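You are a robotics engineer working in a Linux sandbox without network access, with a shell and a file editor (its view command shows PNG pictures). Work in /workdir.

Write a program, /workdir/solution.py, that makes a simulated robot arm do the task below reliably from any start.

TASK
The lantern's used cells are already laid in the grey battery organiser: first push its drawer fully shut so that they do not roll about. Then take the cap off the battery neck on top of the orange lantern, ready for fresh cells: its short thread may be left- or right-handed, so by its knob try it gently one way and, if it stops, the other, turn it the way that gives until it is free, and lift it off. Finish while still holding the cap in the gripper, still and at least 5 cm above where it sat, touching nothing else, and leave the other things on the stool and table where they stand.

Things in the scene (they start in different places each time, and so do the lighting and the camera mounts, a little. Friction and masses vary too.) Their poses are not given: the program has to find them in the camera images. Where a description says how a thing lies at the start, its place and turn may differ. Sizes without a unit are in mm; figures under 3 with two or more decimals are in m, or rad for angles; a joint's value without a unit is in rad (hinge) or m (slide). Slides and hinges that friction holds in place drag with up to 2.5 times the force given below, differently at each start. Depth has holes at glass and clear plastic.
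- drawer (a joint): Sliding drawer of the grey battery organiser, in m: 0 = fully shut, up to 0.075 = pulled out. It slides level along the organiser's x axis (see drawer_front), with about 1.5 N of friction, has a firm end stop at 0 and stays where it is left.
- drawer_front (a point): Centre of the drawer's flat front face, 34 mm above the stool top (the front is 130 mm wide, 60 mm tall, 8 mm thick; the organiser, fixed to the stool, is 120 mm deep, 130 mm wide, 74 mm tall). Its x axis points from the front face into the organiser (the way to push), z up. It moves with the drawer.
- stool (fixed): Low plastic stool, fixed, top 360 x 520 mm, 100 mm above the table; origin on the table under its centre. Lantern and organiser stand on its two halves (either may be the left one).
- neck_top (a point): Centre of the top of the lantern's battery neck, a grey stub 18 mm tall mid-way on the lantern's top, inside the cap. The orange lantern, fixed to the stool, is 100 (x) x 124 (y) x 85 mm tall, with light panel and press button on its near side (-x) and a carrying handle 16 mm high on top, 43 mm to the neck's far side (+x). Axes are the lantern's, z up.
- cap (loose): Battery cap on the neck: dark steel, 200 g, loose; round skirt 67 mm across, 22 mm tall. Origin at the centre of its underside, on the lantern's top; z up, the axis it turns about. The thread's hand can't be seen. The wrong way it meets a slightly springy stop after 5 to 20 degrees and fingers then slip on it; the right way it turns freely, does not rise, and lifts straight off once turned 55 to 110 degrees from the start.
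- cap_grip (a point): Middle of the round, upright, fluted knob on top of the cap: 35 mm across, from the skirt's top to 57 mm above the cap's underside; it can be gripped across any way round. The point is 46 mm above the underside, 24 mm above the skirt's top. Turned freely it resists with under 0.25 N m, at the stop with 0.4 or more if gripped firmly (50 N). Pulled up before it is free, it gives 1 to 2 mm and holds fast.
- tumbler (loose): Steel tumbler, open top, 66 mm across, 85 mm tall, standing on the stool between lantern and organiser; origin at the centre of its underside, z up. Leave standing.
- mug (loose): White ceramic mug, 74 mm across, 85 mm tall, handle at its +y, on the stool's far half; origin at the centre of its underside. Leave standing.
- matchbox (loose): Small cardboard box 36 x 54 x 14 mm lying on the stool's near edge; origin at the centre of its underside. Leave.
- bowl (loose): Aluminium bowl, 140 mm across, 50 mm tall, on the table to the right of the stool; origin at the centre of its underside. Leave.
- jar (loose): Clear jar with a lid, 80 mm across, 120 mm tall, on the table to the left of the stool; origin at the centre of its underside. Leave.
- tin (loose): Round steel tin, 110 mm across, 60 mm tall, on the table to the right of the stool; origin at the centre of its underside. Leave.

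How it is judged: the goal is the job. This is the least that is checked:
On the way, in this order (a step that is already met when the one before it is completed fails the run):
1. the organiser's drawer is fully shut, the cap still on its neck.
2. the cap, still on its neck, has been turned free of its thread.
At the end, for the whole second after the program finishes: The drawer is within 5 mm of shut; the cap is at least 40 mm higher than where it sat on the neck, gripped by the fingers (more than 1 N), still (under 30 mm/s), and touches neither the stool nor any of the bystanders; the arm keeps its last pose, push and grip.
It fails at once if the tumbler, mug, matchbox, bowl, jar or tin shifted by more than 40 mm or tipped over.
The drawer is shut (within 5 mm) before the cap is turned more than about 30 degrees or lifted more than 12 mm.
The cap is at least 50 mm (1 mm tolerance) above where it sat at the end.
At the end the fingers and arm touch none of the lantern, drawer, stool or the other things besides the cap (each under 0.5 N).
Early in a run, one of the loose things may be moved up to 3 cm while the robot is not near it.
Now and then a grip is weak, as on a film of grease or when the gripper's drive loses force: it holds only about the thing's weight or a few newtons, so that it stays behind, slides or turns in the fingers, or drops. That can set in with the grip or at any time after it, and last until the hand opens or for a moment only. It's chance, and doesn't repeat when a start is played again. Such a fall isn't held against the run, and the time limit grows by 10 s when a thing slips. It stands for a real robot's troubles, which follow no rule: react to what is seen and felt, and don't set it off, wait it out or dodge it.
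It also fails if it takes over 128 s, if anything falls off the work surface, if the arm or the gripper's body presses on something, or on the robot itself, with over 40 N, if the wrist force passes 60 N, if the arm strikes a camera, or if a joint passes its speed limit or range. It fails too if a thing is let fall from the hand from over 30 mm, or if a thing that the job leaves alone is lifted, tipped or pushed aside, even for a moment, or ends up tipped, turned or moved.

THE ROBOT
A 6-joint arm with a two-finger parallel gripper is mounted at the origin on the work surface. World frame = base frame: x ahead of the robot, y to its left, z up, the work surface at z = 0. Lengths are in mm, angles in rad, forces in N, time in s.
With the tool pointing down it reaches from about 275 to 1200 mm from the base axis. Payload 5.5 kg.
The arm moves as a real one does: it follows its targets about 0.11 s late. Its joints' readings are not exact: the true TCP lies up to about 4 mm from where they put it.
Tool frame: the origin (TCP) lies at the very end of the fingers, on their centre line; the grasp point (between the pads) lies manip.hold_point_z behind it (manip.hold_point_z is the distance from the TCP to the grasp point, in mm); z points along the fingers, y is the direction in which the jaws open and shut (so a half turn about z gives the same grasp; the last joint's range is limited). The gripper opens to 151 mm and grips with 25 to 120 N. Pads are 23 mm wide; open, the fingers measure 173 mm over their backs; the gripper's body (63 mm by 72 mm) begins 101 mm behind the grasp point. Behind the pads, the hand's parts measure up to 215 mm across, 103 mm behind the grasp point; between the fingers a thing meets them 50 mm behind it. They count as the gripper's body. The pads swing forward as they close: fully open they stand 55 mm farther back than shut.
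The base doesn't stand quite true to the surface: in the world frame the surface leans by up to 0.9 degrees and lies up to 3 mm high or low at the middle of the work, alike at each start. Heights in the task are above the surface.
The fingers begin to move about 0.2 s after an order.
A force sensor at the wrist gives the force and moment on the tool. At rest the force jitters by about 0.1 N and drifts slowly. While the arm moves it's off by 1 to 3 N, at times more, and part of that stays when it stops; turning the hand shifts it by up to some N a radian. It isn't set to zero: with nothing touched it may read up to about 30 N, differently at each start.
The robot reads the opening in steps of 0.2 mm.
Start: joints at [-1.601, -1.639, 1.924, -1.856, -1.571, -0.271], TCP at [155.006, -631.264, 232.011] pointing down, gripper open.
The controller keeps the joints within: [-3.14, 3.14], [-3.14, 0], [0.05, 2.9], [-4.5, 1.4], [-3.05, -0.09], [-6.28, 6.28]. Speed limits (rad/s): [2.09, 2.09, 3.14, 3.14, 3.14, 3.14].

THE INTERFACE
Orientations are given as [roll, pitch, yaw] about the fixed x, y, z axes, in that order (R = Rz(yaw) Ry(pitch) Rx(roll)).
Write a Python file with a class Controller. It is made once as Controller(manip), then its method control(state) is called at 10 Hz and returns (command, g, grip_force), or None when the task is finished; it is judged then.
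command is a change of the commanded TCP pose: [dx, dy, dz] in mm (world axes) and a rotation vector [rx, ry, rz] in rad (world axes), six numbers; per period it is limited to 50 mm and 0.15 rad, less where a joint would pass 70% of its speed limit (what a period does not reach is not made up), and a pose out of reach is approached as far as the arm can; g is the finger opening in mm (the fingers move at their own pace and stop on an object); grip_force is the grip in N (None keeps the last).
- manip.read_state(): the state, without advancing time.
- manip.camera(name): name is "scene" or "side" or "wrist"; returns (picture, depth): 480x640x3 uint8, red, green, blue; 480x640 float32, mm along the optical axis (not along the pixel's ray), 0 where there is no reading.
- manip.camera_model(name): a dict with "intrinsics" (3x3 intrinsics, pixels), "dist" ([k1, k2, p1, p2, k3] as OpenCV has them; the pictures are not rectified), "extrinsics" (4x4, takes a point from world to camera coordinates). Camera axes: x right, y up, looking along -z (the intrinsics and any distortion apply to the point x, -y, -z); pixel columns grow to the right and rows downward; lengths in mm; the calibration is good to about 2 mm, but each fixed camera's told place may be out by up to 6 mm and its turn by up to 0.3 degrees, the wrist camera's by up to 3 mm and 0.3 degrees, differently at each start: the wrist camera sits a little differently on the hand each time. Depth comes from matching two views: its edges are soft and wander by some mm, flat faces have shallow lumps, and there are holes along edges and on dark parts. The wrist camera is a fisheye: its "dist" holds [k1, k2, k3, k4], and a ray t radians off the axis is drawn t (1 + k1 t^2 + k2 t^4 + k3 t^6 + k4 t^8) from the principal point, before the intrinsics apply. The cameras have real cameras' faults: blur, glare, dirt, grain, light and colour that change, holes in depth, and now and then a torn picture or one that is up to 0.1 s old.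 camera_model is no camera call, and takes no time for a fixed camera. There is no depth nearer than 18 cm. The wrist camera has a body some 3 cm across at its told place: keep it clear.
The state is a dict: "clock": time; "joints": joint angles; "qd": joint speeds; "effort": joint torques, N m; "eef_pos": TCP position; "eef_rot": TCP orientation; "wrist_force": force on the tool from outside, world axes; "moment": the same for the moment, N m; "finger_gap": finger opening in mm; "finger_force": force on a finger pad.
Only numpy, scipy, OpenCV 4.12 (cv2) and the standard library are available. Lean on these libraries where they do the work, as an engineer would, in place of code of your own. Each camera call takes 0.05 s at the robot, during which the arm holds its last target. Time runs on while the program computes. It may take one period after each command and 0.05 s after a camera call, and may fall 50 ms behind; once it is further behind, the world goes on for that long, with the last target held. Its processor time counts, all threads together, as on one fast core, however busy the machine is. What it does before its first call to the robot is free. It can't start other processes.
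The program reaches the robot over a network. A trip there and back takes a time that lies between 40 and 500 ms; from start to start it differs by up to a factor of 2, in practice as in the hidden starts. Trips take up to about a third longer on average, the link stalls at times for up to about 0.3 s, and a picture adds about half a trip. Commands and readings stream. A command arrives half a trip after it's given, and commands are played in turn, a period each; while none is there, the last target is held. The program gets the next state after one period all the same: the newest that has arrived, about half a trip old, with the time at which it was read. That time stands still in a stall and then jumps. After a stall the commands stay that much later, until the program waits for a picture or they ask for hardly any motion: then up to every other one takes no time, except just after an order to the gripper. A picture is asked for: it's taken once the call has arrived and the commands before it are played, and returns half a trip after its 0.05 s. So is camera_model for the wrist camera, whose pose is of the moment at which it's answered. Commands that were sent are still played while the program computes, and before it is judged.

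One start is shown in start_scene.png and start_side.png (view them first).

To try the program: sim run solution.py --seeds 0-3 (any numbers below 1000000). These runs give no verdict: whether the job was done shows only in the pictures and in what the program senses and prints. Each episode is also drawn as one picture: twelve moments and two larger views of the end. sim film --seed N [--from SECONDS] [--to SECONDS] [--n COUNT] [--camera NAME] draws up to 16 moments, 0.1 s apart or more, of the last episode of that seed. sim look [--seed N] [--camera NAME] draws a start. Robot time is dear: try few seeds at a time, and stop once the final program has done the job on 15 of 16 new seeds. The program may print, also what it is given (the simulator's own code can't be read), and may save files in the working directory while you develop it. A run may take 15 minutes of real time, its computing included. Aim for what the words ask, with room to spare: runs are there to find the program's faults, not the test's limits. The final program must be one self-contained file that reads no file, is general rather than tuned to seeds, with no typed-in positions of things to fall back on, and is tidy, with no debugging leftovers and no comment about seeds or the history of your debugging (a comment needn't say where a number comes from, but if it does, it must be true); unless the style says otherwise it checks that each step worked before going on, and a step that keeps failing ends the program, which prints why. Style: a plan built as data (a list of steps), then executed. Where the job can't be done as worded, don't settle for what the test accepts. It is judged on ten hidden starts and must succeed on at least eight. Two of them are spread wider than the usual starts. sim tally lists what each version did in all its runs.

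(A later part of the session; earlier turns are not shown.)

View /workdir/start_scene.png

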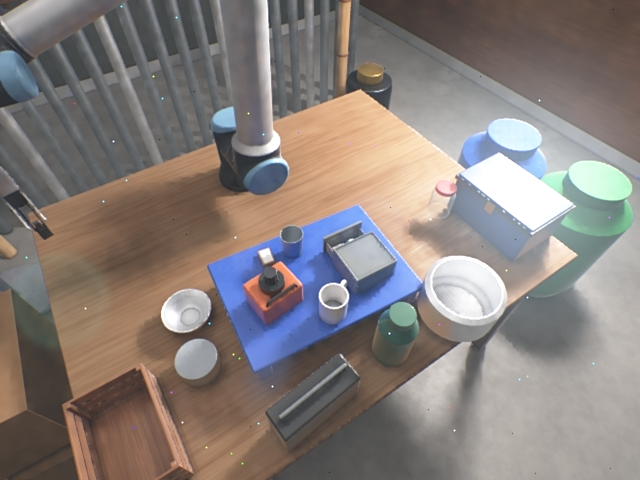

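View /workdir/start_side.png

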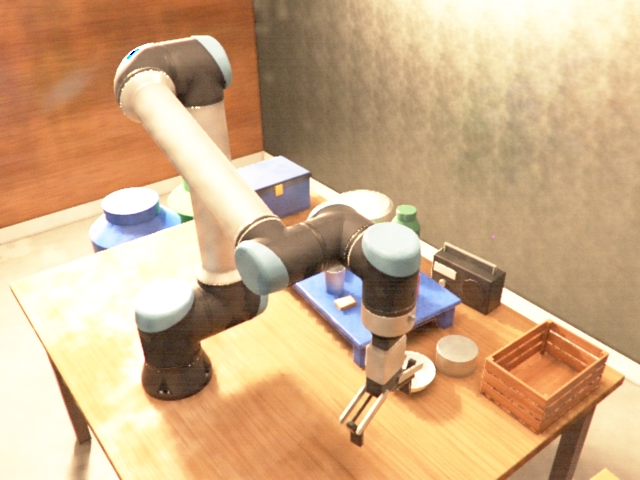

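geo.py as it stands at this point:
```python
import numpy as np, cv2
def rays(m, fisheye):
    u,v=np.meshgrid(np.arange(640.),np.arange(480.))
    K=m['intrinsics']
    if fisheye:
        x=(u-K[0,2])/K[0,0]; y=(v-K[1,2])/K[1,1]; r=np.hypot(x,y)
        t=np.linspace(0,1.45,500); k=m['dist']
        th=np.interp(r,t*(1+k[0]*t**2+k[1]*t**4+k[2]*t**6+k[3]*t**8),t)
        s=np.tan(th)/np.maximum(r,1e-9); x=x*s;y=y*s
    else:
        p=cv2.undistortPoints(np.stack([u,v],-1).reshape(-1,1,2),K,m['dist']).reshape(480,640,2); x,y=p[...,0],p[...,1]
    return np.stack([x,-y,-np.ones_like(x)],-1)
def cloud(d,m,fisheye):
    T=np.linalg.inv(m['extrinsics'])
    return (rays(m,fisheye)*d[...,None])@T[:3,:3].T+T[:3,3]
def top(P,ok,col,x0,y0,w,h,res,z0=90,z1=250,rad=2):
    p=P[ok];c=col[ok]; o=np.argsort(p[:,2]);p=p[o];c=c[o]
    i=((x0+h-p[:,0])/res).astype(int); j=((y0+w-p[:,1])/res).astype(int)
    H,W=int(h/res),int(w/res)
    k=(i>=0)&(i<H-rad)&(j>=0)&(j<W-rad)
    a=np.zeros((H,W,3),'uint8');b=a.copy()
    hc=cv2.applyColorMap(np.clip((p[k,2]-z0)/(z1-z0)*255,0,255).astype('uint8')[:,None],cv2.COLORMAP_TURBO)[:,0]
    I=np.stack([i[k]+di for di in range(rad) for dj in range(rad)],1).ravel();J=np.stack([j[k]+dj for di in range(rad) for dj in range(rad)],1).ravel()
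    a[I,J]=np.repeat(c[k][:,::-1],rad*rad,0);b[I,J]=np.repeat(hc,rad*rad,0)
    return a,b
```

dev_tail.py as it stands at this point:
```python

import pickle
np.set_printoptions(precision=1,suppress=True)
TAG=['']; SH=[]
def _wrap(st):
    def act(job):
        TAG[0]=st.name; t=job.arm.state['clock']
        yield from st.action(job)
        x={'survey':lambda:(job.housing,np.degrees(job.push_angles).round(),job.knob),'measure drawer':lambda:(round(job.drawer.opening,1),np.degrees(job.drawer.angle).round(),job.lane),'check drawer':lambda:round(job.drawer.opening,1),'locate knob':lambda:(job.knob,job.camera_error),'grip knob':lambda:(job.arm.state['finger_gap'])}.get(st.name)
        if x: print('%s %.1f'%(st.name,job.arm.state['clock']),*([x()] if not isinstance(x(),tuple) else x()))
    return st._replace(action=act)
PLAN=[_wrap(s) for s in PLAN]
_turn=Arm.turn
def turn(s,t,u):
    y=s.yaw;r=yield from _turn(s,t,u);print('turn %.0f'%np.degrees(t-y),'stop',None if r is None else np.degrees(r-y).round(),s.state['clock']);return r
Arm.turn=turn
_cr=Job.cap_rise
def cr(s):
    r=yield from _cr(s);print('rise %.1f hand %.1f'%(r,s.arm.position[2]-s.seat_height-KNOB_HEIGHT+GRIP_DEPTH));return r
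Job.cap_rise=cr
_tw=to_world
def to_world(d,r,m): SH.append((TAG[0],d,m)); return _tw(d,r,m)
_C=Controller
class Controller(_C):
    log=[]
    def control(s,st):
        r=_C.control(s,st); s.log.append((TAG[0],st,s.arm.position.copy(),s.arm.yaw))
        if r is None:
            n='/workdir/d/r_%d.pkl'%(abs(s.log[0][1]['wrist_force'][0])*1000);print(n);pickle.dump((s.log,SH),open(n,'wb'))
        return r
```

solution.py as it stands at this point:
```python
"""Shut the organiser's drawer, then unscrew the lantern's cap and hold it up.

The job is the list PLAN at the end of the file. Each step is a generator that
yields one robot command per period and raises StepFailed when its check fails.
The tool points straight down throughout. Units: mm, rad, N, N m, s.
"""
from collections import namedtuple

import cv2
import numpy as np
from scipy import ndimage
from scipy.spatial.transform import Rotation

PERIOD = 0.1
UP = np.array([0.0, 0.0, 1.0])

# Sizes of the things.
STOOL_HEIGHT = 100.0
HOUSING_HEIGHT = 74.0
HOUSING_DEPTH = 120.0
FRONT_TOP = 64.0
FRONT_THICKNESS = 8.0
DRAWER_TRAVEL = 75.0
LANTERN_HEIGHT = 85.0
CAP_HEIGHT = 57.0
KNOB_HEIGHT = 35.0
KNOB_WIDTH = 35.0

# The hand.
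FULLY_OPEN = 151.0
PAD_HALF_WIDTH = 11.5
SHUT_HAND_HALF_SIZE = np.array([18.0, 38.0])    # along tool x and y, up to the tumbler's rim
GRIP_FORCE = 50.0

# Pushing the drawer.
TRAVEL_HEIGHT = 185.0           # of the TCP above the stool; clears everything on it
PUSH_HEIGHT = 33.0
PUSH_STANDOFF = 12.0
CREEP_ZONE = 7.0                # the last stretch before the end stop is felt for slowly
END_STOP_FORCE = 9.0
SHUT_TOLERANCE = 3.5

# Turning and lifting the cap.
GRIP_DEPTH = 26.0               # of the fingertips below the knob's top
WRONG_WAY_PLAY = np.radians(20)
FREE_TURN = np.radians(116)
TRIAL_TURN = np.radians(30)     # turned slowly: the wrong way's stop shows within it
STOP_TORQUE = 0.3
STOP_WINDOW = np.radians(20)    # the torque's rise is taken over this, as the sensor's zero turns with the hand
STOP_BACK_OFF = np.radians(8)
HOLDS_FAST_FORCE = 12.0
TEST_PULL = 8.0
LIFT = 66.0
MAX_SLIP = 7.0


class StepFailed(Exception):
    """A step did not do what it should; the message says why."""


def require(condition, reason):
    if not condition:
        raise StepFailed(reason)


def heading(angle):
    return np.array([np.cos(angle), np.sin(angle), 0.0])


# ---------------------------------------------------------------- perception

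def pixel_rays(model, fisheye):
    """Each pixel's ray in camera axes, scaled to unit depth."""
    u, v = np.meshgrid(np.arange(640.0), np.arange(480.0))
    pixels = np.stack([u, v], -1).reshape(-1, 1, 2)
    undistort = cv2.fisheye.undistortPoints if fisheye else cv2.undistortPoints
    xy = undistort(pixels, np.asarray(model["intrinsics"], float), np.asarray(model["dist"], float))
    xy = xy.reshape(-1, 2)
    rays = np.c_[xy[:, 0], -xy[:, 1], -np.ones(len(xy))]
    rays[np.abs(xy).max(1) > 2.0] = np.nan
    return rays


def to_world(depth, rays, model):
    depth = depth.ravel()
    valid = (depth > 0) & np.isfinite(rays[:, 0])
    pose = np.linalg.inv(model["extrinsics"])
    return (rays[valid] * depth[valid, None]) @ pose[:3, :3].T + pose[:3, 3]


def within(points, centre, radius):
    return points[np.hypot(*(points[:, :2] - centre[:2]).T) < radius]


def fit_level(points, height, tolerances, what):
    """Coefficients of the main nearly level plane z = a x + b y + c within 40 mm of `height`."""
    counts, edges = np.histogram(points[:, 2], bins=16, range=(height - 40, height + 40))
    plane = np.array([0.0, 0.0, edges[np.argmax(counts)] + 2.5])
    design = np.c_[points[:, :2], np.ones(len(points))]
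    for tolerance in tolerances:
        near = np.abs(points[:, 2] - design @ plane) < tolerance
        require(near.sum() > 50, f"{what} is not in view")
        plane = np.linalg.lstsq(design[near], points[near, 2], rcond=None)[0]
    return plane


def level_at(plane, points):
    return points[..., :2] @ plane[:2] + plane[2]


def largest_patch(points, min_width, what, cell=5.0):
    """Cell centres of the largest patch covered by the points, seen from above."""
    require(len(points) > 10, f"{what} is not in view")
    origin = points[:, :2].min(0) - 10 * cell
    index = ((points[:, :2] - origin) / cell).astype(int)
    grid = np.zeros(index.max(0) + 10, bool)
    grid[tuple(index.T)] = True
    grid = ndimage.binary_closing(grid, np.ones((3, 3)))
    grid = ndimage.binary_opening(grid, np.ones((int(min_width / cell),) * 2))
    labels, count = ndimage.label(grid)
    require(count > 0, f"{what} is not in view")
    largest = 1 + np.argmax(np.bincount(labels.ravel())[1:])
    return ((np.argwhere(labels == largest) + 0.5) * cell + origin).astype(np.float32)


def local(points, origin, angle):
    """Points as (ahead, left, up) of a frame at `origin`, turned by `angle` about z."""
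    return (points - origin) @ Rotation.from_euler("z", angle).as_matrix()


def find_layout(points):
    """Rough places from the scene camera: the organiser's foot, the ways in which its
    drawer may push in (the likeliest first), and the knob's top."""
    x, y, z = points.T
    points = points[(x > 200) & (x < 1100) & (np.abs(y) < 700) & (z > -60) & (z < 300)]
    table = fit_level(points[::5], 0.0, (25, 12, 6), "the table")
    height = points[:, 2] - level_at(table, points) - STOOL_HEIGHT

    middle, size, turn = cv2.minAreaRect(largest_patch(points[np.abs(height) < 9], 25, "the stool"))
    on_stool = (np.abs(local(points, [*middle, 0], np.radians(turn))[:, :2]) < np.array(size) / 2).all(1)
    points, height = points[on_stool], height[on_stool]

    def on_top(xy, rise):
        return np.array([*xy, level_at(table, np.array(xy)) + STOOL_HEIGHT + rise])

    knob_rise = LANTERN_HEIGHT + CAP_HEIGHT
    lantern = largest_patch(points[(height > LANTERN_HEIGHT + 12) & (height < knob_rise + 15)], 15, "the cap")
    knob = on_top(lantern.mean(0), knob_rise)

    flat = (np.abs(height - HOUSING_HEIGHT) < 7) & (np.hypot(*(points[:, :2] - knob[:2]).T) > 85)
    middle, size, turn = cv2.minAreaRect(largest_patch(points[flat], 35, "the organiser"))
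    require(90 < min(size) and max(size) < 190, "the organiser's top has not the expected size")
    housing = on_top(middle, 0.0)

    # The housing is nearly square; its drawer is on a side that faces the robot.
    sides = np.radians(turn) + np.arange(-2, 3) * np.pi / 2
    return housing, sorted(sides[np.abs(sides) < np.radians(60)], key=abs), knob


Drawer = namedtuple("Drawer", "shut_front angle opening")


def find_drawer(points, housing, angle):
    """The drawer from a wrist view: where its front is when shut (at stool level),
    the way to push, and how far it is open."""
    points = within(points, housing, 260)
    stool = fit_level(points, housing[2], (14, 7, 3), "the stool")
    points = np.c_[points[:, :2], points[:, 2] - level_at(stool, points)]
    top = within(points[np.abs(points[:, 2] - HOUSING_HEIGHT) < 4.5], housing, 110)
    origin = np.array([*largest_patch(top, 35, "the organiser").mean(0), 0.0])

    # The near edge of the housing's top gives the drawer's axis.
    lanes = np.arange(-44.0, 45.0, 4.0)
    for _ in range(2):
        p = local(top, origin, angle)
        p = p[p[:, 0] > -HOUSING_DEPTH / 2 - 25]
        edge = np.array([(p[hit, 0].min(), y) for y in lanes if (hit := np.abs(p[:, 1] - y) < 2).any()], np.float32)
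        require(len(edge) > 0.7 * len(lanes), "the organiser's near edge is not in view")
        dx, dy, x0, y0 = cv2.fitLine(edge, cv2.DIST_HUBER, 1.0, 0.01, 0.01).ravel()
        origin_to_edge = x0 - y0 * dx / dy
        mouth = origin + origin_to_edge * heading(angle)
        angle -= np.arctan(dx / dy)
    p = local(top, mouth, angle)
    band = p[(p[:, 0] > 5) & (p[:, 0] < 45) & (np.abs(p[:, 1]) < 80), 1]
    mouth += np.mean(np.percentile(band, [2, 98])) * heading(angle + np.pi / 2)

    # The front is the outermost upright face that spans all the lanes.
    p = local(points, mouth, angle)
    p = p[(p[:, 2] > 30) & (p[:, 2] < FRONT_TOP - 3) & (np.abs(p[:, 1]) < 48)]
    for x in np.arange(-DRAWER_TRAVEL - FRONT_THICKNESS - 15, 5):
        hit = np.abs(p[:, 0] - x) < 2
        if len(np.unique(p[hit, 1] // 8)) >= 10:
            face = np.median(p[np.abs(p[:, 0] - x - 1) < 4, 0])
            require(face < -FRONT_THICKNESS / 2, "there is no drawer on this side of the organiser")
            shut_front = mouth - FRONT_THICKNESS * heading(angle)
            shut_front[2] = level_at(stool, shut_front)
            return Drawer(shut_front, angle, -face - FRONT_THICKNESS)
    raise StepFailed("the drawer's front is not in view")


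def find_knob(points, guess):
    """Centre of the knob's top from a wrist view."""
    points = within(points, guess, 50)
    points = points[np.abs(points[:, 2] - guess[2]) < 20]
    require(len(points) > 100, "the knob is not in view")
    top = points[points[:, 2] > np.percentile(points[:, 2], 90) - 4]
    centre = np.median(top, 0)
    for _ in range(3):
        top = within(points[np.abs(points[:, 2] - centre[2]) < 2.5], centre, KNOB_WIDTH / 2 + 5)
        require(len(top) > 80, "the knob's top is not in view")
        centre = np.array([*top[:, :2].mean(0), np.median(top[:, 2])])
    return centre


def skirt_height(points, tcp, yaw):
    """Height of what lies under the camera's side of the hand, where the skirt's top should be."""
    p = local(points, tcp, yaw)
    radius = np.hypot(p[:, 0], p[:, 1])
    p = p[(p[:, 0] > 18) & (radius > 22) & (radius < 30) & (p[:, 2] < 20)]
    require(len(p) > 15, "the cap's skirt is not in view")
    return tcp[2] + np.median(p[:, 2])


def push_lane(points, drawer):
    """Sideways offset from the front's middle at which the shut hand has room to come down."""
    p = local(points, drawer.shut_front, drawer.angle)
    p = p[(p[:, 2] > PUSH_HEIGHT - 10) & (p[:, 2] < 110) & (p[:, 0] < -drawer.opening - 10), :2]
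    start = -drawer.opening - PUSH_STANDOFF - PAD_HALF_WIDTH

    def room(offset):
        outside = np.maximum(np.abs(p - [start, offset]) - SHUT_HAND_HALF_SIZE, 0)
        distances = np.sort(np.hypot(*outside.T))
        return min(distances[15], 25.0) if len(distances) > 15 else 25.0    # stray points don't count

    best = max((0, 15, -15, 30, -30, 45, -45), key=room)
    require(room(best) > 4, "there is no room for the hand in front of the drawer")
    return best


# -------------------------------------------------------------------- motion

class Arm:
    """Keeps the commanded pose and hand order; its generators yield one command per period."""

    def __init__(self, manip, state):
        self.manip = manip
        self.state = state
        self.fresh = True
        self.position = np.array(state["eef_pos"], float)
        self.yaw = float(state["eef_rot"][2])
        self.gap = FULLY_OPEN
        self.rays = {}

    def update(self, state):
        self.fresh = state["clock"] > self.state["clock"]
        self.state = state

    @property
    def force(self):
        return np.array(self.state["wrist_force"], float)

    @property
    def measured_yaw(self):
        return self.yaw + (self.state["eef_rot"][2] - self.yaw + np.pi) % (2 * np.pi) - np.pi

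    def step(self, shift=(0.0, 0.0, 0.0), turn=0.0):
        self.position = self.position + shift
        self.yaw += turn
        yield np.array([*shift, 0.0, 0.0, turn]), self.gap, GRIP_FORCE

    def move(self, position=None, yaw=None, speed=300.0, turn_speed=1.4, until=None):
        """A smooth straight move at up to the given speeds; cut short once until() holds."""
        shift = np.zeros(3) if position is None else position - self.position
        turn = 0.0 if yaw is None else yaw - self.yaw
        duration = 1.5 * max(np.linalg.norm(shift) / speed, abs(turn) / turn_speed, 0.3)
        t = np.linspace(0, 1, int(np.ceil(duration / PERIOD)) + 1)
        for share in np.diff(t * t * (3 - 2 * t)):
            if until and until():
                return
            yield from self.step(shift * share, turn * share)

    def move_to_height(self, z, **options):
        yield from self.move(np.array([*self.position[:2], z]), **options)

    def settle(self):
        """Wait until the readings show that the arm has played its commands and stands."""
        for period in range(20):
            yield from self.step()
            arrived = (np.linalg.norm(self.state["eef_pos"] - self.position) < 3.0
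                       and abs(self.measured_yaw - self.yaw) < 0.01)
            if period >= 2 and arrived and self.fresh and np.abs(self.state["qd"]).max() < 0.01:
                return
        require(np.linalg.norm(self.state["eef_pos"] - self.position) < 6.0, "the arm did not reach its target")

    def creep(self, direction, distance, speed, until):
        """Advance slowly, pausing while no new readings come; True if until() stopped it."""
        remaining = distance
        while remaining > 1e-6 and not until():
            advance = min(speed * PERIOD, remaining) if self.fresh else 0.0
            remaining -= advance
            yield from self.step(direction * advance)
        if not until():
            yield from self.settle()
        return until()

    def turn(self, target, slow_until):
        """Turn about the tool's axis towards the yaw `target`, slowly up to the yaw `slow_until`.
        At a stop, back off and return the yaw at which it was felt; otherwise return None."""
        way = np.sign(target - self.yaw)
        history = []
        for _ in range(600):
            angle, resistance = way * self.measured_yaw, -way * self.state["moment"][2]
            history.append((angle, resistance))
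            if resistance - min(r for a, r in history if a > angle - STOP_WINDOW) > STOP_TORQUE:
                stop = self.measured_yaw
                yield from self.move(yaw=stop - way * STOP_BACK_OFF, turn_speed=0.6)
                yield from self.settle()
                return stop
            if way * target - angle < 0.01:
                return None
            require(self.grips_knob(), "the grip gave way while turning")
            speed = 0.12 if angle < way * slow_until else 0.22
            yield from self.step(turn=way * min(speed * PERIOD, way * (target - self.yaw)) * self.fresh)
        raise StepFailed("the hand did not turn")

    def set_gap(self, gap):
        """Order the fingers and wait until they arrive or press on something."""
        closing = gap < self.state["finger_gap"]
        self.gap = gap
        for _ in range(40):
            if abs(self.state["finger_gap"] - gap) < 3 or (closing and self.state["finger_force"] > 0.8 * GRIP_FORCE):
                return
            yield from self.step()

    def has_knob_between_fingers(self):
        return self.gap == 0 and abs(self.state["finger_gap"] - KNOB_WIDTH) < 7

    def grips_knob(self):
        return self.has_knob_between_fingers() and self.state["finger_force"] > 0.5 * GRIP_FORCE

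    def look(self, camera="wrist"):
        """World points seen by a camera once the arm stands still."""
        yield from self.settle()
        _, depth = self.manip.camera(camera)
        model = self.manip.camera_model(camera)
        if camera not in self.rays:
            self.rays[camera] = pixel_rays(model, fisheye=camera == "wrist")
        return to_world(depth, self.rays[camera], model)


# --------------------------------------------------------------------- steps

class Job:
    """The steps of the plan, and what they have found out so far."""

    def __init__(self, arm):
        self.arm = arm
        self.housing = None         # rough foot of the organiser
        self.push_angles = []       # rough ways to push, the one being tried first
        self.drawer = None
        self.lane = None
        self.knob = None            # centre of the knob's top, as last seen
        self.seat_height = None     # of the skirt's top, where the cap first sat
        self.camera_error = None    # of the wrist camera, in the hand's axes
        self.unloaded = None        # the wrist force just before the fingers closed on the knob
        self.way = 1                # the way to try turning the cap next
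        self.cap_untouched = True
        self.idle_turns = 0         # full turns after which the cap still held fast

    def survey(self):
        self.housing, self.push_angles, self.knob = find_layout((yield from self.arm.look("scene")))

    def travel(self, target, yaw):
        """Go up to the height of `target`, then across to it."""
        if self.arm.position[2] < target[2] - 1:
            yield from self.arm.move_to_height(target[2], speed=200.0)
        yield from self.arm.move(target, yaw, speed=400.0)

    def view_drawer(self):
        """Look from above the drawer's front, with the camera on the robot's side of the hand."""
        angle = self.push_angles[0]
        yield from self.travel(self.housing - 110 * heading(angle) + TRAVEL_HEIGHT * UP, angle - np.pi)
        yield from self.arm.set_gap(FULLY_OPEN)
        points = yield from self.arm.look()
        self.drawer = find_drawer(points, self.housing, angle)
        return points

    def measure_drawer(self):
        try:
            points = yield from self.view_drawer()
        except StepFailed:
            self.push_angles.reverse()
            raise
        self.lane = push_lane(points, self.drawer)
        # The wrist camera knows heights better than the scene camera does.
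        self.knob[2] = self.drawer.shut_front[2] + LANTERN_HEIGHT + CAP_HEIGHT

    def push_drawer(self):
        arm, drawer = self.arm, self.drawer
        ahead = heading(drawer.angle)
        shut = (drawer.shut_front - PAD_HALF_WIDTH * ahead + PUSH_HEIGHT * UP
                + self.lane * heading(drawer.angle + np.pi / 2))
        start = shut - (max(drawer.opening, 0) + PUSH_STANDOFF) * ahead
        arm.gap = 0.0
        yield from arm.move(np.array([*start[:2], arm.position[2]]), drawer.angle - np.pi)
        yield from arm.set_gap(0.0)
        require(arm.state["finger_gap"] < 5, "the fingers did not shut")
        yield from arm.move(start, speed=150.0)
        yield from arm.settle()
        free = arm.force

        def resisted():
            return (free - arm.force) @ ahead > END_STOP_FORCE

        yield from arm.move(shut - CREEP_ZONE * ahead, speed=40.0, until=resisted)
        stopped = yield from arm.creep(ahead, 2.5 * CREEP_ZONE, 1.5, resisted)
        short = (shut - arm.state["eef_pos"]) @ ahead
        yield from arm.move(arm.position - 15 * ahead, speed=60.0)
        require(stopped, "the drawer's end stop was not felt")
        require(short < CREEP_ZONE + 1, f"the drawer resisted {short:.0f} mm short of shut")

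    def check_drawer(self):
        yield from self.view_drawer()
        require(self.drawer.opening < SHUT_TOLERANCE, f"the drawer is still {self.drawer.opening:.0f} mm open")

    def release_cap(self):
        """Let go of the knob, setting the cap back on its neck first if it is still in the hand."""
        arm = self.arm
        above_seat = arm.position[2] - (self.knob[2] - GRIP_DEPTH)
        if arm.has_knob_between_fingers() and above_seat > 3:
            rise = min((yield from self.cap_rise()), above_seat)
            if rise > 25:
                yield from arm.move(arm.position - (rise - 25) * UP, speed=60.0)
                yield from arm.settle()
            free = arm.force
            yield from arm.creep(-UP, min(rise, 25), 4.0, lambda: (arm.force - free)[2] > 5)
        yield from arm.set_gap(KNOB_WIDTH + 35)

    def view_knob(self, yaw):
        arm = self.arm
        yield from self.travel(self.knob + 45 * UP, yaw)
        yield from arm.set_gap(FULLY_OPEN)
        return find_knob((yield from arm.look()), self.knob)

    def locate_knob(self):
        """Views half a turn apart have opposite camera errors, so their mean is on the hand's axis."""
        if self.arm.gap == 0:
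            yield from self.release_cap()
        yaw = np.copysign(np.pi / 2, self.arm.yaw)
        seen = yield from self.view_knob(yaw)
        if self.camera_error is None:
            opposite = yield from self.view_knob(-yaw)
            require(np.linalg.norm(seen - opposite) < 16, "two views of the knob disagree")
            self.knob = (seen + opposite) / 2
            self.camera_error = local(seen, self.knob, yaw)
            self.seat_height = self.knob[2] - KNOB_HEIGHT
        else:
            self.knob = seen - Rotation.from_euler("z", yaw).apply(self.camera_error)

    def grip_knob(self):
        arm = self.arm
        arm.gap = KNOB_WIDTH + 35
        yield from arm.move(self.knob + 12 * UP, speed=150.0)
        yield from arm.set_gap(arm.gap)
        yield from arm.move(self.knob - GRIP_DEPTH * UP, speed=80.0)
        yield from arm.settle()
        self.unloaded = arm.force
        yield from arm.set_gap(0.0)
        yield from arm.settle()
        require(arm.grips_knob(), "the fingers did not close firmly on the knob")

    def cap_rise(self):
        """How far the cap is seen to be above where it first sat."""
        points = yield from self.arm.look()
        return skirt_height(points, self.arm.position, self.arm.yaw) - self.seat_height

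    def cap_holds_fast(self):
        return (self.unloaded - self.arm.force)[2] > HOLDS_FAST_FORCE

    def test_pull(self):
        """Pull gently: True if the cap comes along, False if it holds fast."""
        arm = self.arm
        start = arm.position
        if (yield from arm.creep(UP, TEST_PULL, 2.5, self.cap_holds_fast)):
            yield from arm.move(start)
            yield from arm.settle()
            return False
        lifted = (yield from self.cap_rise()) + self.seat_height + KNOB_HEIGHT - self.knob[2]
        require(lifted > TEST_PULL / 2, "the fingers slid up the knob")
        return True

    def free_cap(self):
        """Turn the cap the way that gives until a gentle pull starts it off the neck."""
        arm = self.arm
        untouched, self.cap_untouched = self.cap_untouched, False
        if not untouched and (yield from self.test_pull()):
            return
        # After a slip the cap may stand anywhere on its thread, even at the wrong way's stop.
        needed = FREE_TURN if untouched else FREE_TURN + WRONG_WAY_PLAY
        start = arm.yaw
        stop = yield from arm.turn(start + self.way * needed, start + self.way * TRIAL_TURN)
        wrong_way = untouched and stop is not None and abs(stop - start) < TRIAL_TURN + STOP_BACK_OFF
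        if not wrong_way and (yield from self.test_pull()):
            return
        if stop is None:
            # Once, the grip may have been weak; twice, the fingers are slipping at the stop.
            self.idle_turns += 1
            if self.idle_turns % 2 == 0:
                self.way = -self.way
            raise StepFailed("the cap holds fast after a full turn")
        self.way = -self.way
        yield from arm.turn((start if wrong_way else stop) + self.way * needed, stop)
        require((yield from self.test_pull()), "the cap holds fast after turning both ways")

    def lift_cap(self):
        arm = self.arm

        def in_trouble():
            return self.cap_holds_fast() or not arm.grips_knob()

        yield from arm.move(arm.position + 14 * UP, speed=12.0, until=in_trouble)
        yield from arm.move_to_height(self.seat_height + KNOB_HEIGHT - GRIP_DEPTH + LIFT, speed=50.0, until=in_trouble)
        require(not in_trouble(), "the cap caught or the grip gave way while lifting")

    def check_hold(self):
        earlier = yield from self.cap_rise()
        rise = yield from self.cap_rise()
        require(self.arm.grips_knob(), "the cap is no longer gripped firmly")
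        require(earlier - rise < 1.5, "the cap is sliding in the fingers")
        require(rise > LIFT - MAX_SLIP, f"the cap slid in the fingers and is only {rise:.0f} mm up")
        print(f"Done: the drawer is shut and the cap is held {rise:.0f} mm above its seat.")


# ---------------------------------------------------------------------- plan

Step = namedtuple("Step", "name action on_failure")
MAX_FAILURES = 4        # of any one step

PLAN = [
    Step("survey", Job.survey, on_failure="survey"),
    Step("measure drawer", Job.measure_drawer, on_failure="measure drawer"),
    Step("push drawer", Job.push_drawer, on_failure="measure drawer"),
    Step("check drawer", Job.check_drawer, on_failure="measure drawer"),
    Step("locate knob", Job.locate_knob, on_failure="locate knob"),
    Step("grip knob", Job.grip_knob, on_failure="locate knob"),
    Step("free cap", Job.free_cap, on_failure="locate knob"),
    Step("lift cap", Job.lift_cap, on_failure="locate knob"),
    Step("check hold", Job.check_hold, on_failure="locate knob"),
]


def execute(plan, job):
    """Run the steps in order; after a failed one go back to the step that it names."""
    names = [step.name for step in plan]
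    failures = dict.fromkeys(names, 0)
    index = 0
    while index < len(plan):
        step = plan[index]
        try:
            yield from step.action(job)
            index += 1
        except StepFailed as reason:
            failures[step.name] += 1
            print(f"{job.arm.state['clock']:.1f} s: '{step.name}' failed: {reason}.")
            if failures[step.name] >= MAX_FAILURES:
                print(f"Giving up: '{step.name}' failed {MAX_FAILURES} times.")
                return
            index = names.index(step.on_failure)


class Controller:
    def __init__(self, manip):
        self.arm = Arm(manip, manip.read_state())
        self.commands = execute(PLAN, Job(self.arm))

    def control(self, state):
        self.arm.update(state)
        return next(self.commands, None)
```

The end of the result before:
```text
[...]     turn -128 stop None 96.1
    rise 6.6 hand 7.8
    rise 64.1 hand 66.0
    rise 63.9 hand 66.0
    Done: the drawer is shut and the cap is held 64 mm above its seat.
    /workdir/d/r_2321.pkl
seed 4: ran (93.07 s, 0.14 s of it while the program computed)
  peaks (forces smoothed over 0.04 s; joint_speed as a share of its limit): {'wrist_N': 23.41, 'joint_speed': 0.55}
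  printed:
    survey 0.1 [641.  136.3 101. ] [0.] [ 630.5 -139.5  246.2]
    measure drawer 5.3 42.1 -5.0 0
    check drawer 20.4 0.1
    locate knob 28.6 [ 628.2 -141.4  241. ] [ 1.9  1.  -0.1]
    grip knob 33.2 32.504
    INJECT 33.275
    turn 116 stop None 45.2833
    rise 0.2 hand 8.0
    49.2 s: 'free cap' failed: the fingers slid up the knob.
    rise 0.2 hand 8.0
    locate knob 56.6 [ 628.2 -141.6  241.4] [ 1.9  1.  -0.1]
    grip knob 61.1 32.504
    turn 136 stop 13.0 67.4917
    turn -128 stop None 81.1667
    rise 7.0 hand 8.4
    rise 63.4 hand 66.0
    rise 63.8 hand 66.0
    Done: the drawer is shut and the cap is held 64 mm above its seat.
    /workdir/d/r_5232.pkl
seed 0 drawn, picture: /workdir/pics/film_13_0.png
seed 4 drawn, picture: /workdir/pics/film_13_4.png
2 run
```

```bash
cd /workdir; python3 - <<'E'
import pickle,numpy as np,cv2
from geo import *
L=pickle.load(open('d/r_2321.pkl','rb'))[0]
for t,s,p,y in L:
    if 31.6<s['clock']<33.2 or 39.6<s['clock']<41.2: print(t,round(s['clock'],2),s['finger_gap'],round(s['finger_force'],1),s['wrist_force'].round(1))
L=pickle.load(open('d/r_174.pkl','rb'))[0]
for t,s,p,y in L:
    if 28.8<s['clock']<30.4: print(t,round(s['clock'],2),s['finger_gap'],round(s['finger_force'],1),s['wrist_force'].round(1))
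R=[]
for f,c in (('d/r_174.pkl',(577,-167)),('d/r_2071.pkl',(605,-223))):
    S=pickle.load(open(f,'rb'))[1];print([s[0] for s in S])
    r=[]
    i=[k for k,s in enumerate(S) if s[0]=='check hold'][0]
    for t,d,m in S[i+2:i+6]:
        P=cloud(d,m,True);r.append(top(P,(d>0)&(P[...,2]<275),np.zeros((480,640,3),'uint8'),c[0]-80,c[1]-80,160,160,.4,180,270,rad=4)[1])
    R.append(np.hstack(r))
cv2.imwrite('m.png',np.vstack(R))
E
sim film --seed 3 --from 51 --to 70 --n 12 --camera side
```

View /workdir/m.png

View /workdir/pics/film_11_3.png

```text
grip knob 31.65 70.027 0.0 [ 0.5 -1.9 -7.2]
grip knob 31.77 70.027 0.0 [ 0.6 -1.6 -7.2]
grip knob 31.82 70.027 0.0 [ 0.6 -1.7 -7.1]
grip knob 31.82 70.027 0.0 [ 0.6 -1.7 -7.1]
grip knob 32.03 50.429 0.0 [ 0.5 -1.7 -7.3]
grip knob 32.16 32.265 51.5 [ 2.4 -2.4 -4.4]
grip knob 32.27 32.265 52.2 [ 0.1 -1.6 -2.4]
grip knob 32.34 32.265 52.2 [ 0.4 -1.6 -2.4]
locate knob 32.44 34.416000000000004 8.5 [ 0.9 -1.9 -6.5]
locate knob 32.52 34.416000000000004 7.2 [ 1.  -1.7 -6.7]
locate knob 32.65 34.655 7.1 [ 1.1 -2.  -6.6]
locate knob 32.74 34.655 7.1 [ 1.  -1.6 -6.7]
locate knob 32.87 34.655 7.1 [ 1.3 -1.8 -6.5]
locate knob 32.96 34.655 7.1 [ 1.1 -1.9 -7. ]
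locate knob 33.08 37.045 0.0 [ 0.5 -1.7 -7.2]
locate knob 33.17 52.819 0.0 [ 0.4 -1.6 -7.2]
grip knob 39.67 70.027 0.0 [ 0.2 -1.6 -7.1]
grip knob 39.77 65.008 0.0 [ 0.1 -1.4 -7.3]
grip knob 39.87 48.995000000000005 0.0 [ 0.1 -1.5 -7.2]
grip knob 39.92 41.108 0.0 [ 0.4 -1.3 -7.2]
grip knob 40.04 32.265 52.2 [ 0.3 -1.4 -2.3]
grip knob 40.17 32.265 52.2 [ 0.5 -1.3 -2.2]
grip knob 40.25 33.938 18.4 [ 0.8 -2.1 -5.8]
locate knob 40.36 33.938 16.5 [ 1.1 -1.8 -5.5]
locate knob 40.42 33.938 16.4 [ 1.  -1.8 -5.4]
locate knob 40.55 33.938 16.4 [ 1.2 -2.  -5.6]
locate knob 40.66 33.938 16.4 [ 1.4 -2.  -5.4]
locate knob 40.76 33.938 16.4 [ 1.2 -1.9 -5.6]
locate knob 40.88 33.938 16.4 [ 0.8 -1.8 -5.3]
locate knob 40.98 40.391000000000005 0.0 [ 0.4 -1.8 -7.3]
locate knob 41.06 53.775000000000006 0.0 [ 0.4 -1.7 -7. ]
locate knob 41.15 68.354 0.0 [ 0.3 -1.5 -6.7]
grip knob 28.86 68.593 0.0 [-1.3 -1.  -6.2]
grip knob 28.95 54.253 0.0 [-1.5 -0.9 -6.1]
grip knob 29.06 37.045 0.0 [-1.5 -0.7 -6.2]
grip knob 29.16 32.265 52.0 [-1.3 -0.8 -1.1]
grip knob 29.26 32.265 52.0 [-1.7 -0.7 -1. ]
grip knob 29.35 32.265 52.0 [-1.6 -0.7 -1.1]
free cap 29.44 32.265 52.0 [-1.6 -0.8 -0.9]
free cap 29.54 32.265 52.0 [-1.5 -0.4 -1.1]
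locate knob 29.65 33.938 18.4 [-1.  -1.3 -4.4]
locate knob 29.73 33.938 17.6 [-1.3 -1.  -4.5]
locate knob 29.84 33.938 17.5 [-1.6 -0.9 -4.6]
locate knob 29.96 33.938 17.5 [-1.8 -1.3 -4.5]
locate knob 30.06 33.938 17.5 [-1.6 -0.9 -4.5]
locate knob 30.16 33.938 21.4 [-1.7 -1.2 -7.6]
locate knob 30.26 49.234 0.0 [-1.5 -0.6 -6.2]
locate knob 30.34 62.61800000000001 0.0 [-1.5 -0.7 -5.8]
['survey', 'measure drawer', 'check drawer', 'locate knob', 'locate knob', 'locate knob', 'free cap', 'check hold', 'check hold', 'locate knob', 'locate knob', 'free cap', 'check hold', 'check hold']
['survey', 'measure drawer', 'check drawer', 'locate knob', 'locate knob', 'free cap', 'check hold', 'check hold', 'locate knob', 'locate knob', 'free cap', 'locate knob', 'locate knob', 'free cap', 'locate knob', 'locate knob', 'free cap', 'locate knob', 'locate knob', 'free cap']
picture: /workdir/pics/part_0_3.png
```

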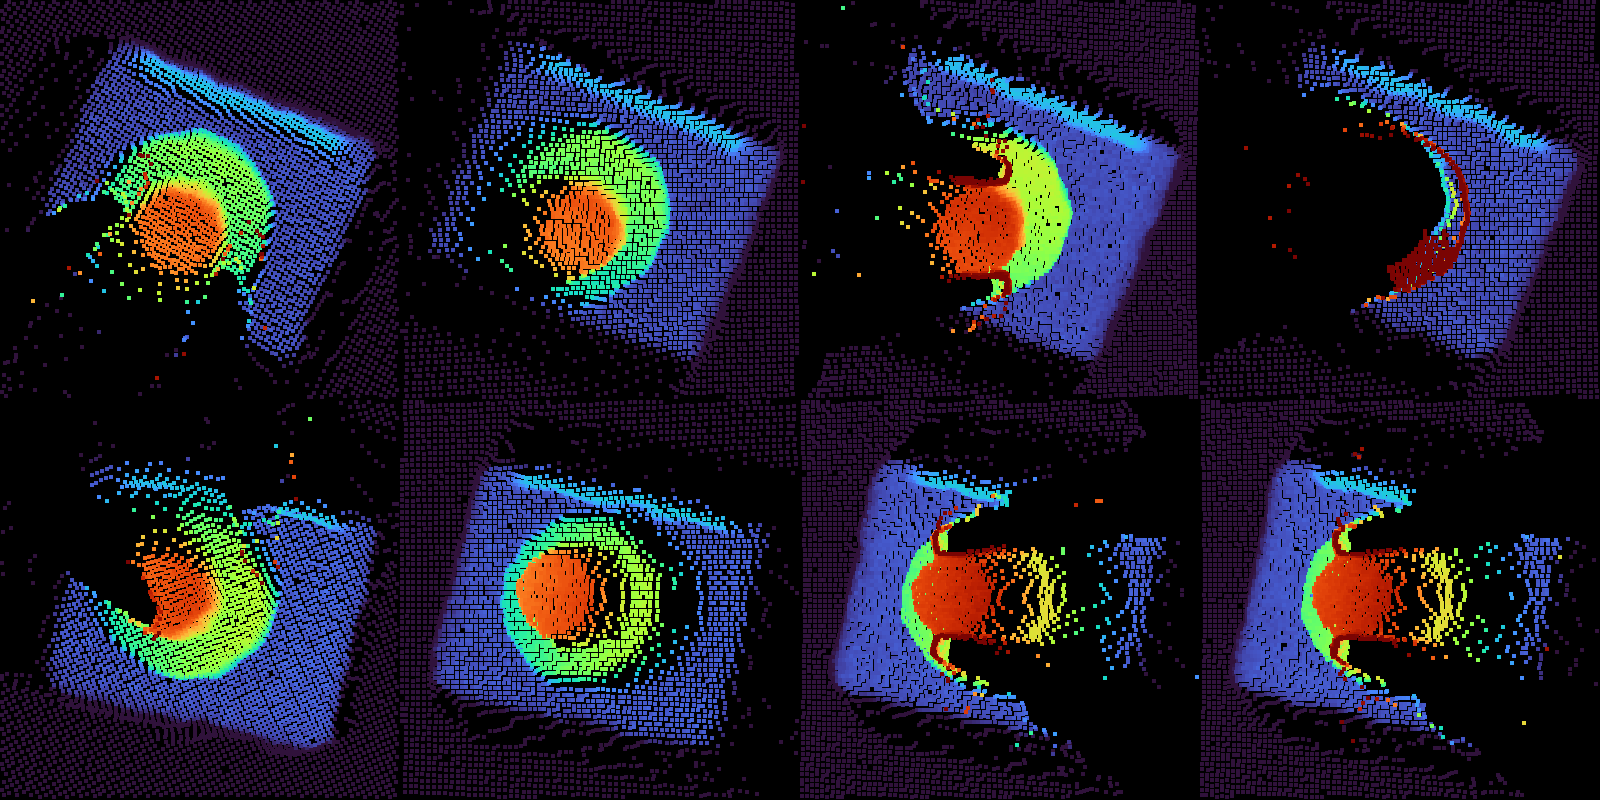

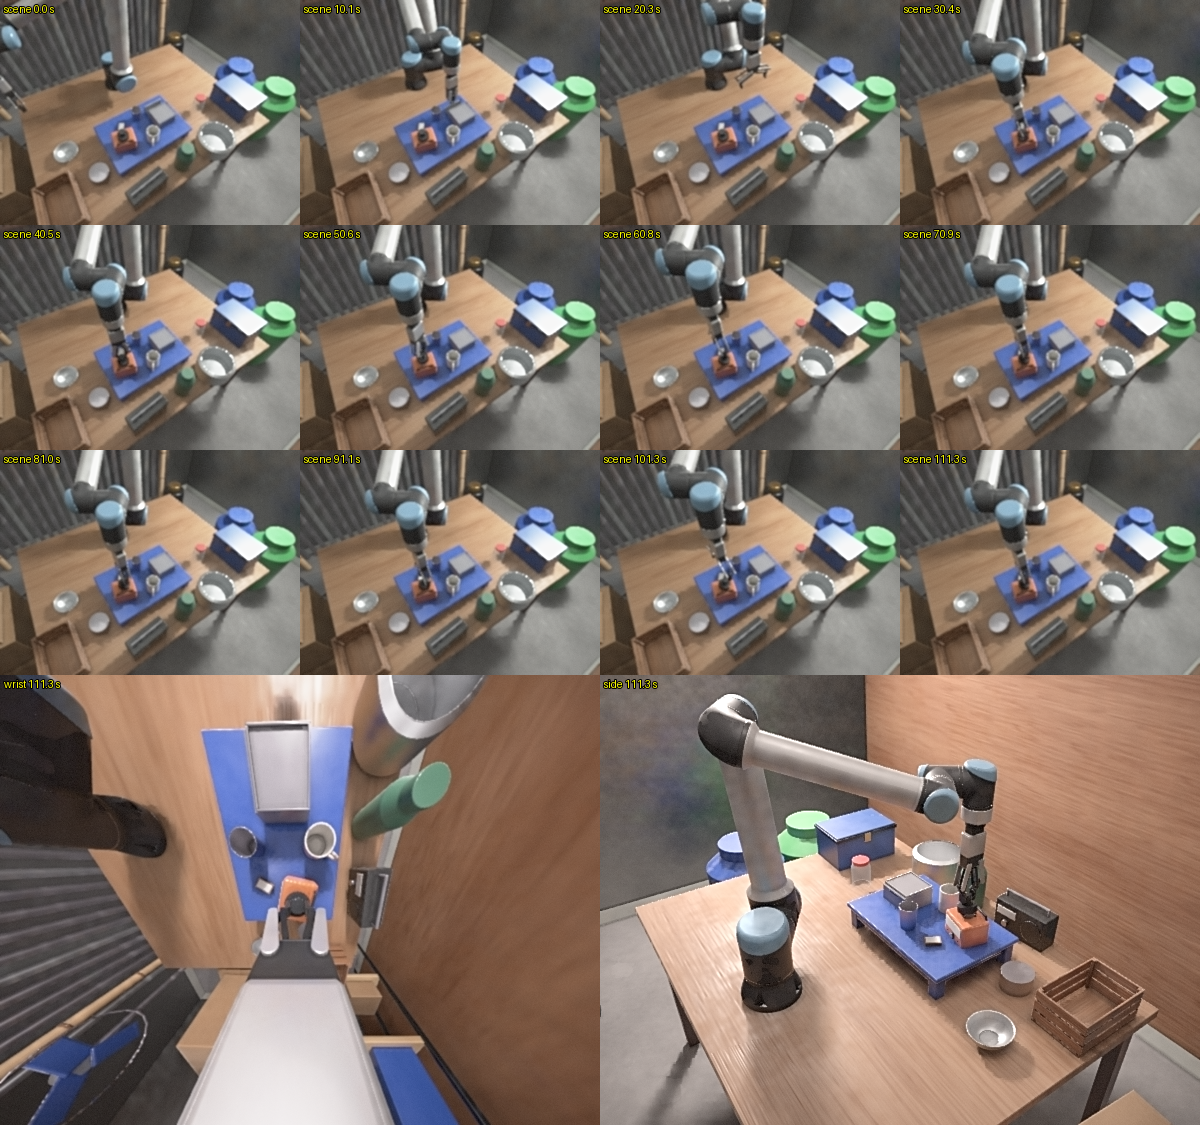

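```bash
cd /workdir; python3 - <<'E'
s=open('solution.py').read()
def rep(a,b):
    global s
    assert s.count(a)==1,a
    s=s.replace(a,b)
i=s.index('def find_knob');j=s.index('def push_lane')
s=s[:i]+'''def find_knob(points, guess):
    """Centre of the knob's top from a wrist view. A cap that fell back may sit tilted."""
    points = within(points, guess, 55)
    points = points[np.abs(points[:, 2] - guess[2]) < 25]
    require(len(points) > 100, "the knob is not in view")
    top = points[points[:, 2] > np.percentile(points[:, 2], 90) - 4]
    for _ in range(4):
        centre = np.median(top, 0)
        core = within(top, centre, KNOB_WIDTH / 2 - 4)
        require(len(core) > 40, "the knob's top is not in view")
        plane = np.linalg.lstsq(np.c_[core[:, :2], np.ones(len(core))], core[:, 2], rcond=None)[0]
        top = within(points[np.abs(points[:, 2] - level_at(plane, points)) < 2.5], centre, KNOB_WIDTH / 2 + 5)
    centre = top.mean(0)
    centre[2] = level_at(plane, centre)
    return centre


def knob_height(points, tcp):
    """Height of the knob's top as it is seen between the fingers."""
    z = within(points, tcp, 9)[:, 2]
    z = z[z < tcp[2] + KNOB_HEIGHT + 5]
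    require(len(z) > 15, "the knob is not in view between the fingers")
    return np.median(z)


'''+s[j:]
rep("# of the skirt's top, where the cap first sat","# of the knob's top, where the cap first sat")
rep("self.seat_height = self.knob[2] - KNOB_HEIGHT","self.seat_height = self.knob[2]")
rep("skirt_height(points, self.arm.position, self.arm.yaw)","knob_height(points, self.arm.position)")
rep("+ self.seat_height + KNOB_HEIGHT - self.knob[2]","+ self.seat_height - self.knob[2]")
rep("self.seat_height + KNOB_HEIGHT - GRIP_DEPTH + LIFT","self.seat_height - GRIP_DEPTH + LIFT")
rep("LIFT = 66.0","LIFT = 65.0")
rep('''    def grip_knob(self):
        arm = self.arm
        arm.gap = KNOB_WIDTH + 35
        yield from arm.move(self.knob + 12 * UP, speed=150.0)
        yield from arm.set_gap(arm.gap)
        yield from arm.move(self.knob - GRIP_DEPTH * UP, speed=80.0)
        yield from arm.settle()
        self.unloaded''','''    def reach_knob(self):
        arm = self.arm
        arm.gap = AROUND_KNOB
        yield from arm.move(self.knob + 12 * UP, speed=150.0)
        yield from arm.set_gap(AROUND_KNOB)
        yield from arm.move(self.knob - GRIP_DEPTH * UP, speed=80.0)

    def grip_knob(self):
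        arm = self.arm
        yield from arm.set_gap(AROUND_KNOB)
        yield from arm.settle()
        self.unloaded''')
rep("yield from arm.set_gap(KNOB_WIDTH + 35)","yield from arm.set_gap(AROUND_KNOB)")
rep("FULLY_OPEN = 151.0\n","FULLY_OPEN = 151.0\nAROUND_KNOB = 70.0\n")
rep('''    Step("grip knob", Job.grip_knob, on_failure="locate knob"),''','''    Step("reach knob", Job.reach_knob, on_failure="locate knob"),
    Step("grip knob", Job.grip_knob, on_failure="grip knob"),''')
rep("MAX_FAILURES = 4 ","MAX_FAILURES = 6 ")
rep('''        earlier = yield from self.cap_rise()
''','''        earlier = yield from self.cap_rise()
''')
open('solution.py','w').write(s)
E
sed -i 's/-s.seat_height-KNOB_HEIGHT+GRIP_DEPTH/-s.seat_height+GRIP_DEPTH/' dev_tail.py
cat > t3.py <<'E'
from solution import *;import pickle,glob
np.set_printoptions(precision=1,suppress=True)
for f,k in (('d/r_174.pkl',(577.5,-167,244)),('d/r_2071.pkl',(605,-223,245.7)),('d/r_5232.pkl',(628,-141,241)),('d/r_933.pkl',(609.7,179,237.9))):
    L,S=pickle.load(open(f,'rb'));R=None;k=np.array(k)
    for t,d,m in S[3:]:
        if R is None:R=pixel_rays(m,True)
        P=to_world(d,R,m);T=np.linalg.inv(m['extrinsics'])
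        # tcp from the logged pose nearest to the camera pose
        x=-T[:3,1]*[1,1,0];x/=-np.linalg.norm(x);g=T[:3,3]-x*98-[0,0,224]
        tcp=min((l[2] for l,l2 in zip(L,L[3:]) if np.allclose(l[2],l2[2])),key=lambda p:np.linalg.norm(p-g))
        try:
            if t=='locate knob' and abs(tcp[2]-k[2]-49)<7: print(t,find_knob(P,k))
            else: print(t,'rise %.1f hand %.1f'%(knob_height(P,tcp)-k[2],tcp[2]+26-k[2]))
        except StepFailed as e: print(t,e)
    print()
E
python3 t3.py
```

```text
locate knob [ 577.6 -167.2  244.1]
locate knob [ 577.3 -167.1  244.1]
locate knob [ 577.  -166.5  244.2]
free cap rise 7.2 hand 8.1
check hold rise 40.3 hand 66.0
check hold rise -2.3 hand 66.0
locate knob rise -2.1 hand 66.0
locate knob [ 564.8 -158.3  250.6]
free cap rise 14.0 hand 14.5
check hold rise 65.1 hand 66.0
check hold rise 65.1 hand 66.0

locate knob rise 0.0 hand 66.0
locate knob rise 0.0 hand 68.0
free cap rise 7.3 hand 8.0
check hold rise 40.1 hand 66.0
check hold rise 1.7 hand 66.0
locate knob rise 3.4 hand 66.0
locate knob [ 608.  -204.4  252.5]
free cap rise 15.1 hand 15.8
locate knob rise 15.2 hand 15.8
locate knob [ 609.2 -204.3  252.5]
free cap rise 15.3 hand 15.8
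locate knob rise 15.1 hand 15.8
locate knob [ 609.  -203.2  252.6]
free cap rise 15.5 hand 15.8
locate knob rise 15.5 hand 15.8
locate knob [ 609.2 -202.5  252.4]
free cap rise 15.6 hand 15.8

locate knob rise 0.1 hand 66.0
locate knob [ 627.3 -139.3  241.2]
free cap rise 0.1 hand 8.0
locate knob rise 0.3 hand 8.0
locate knob [ 627.3 -139.7  241.5]
free cap rise 7.4 hand 8.4
check hold rise 65.0 hand 66.0
check hold rise 65.0 hand 66.0

locate knob [609.8 175.8 238. ]
locate knob [609.4 182.3 238. ]
free cap rise 7.7 hand 8.0
check hold rise 65.9 hand 66.0
```

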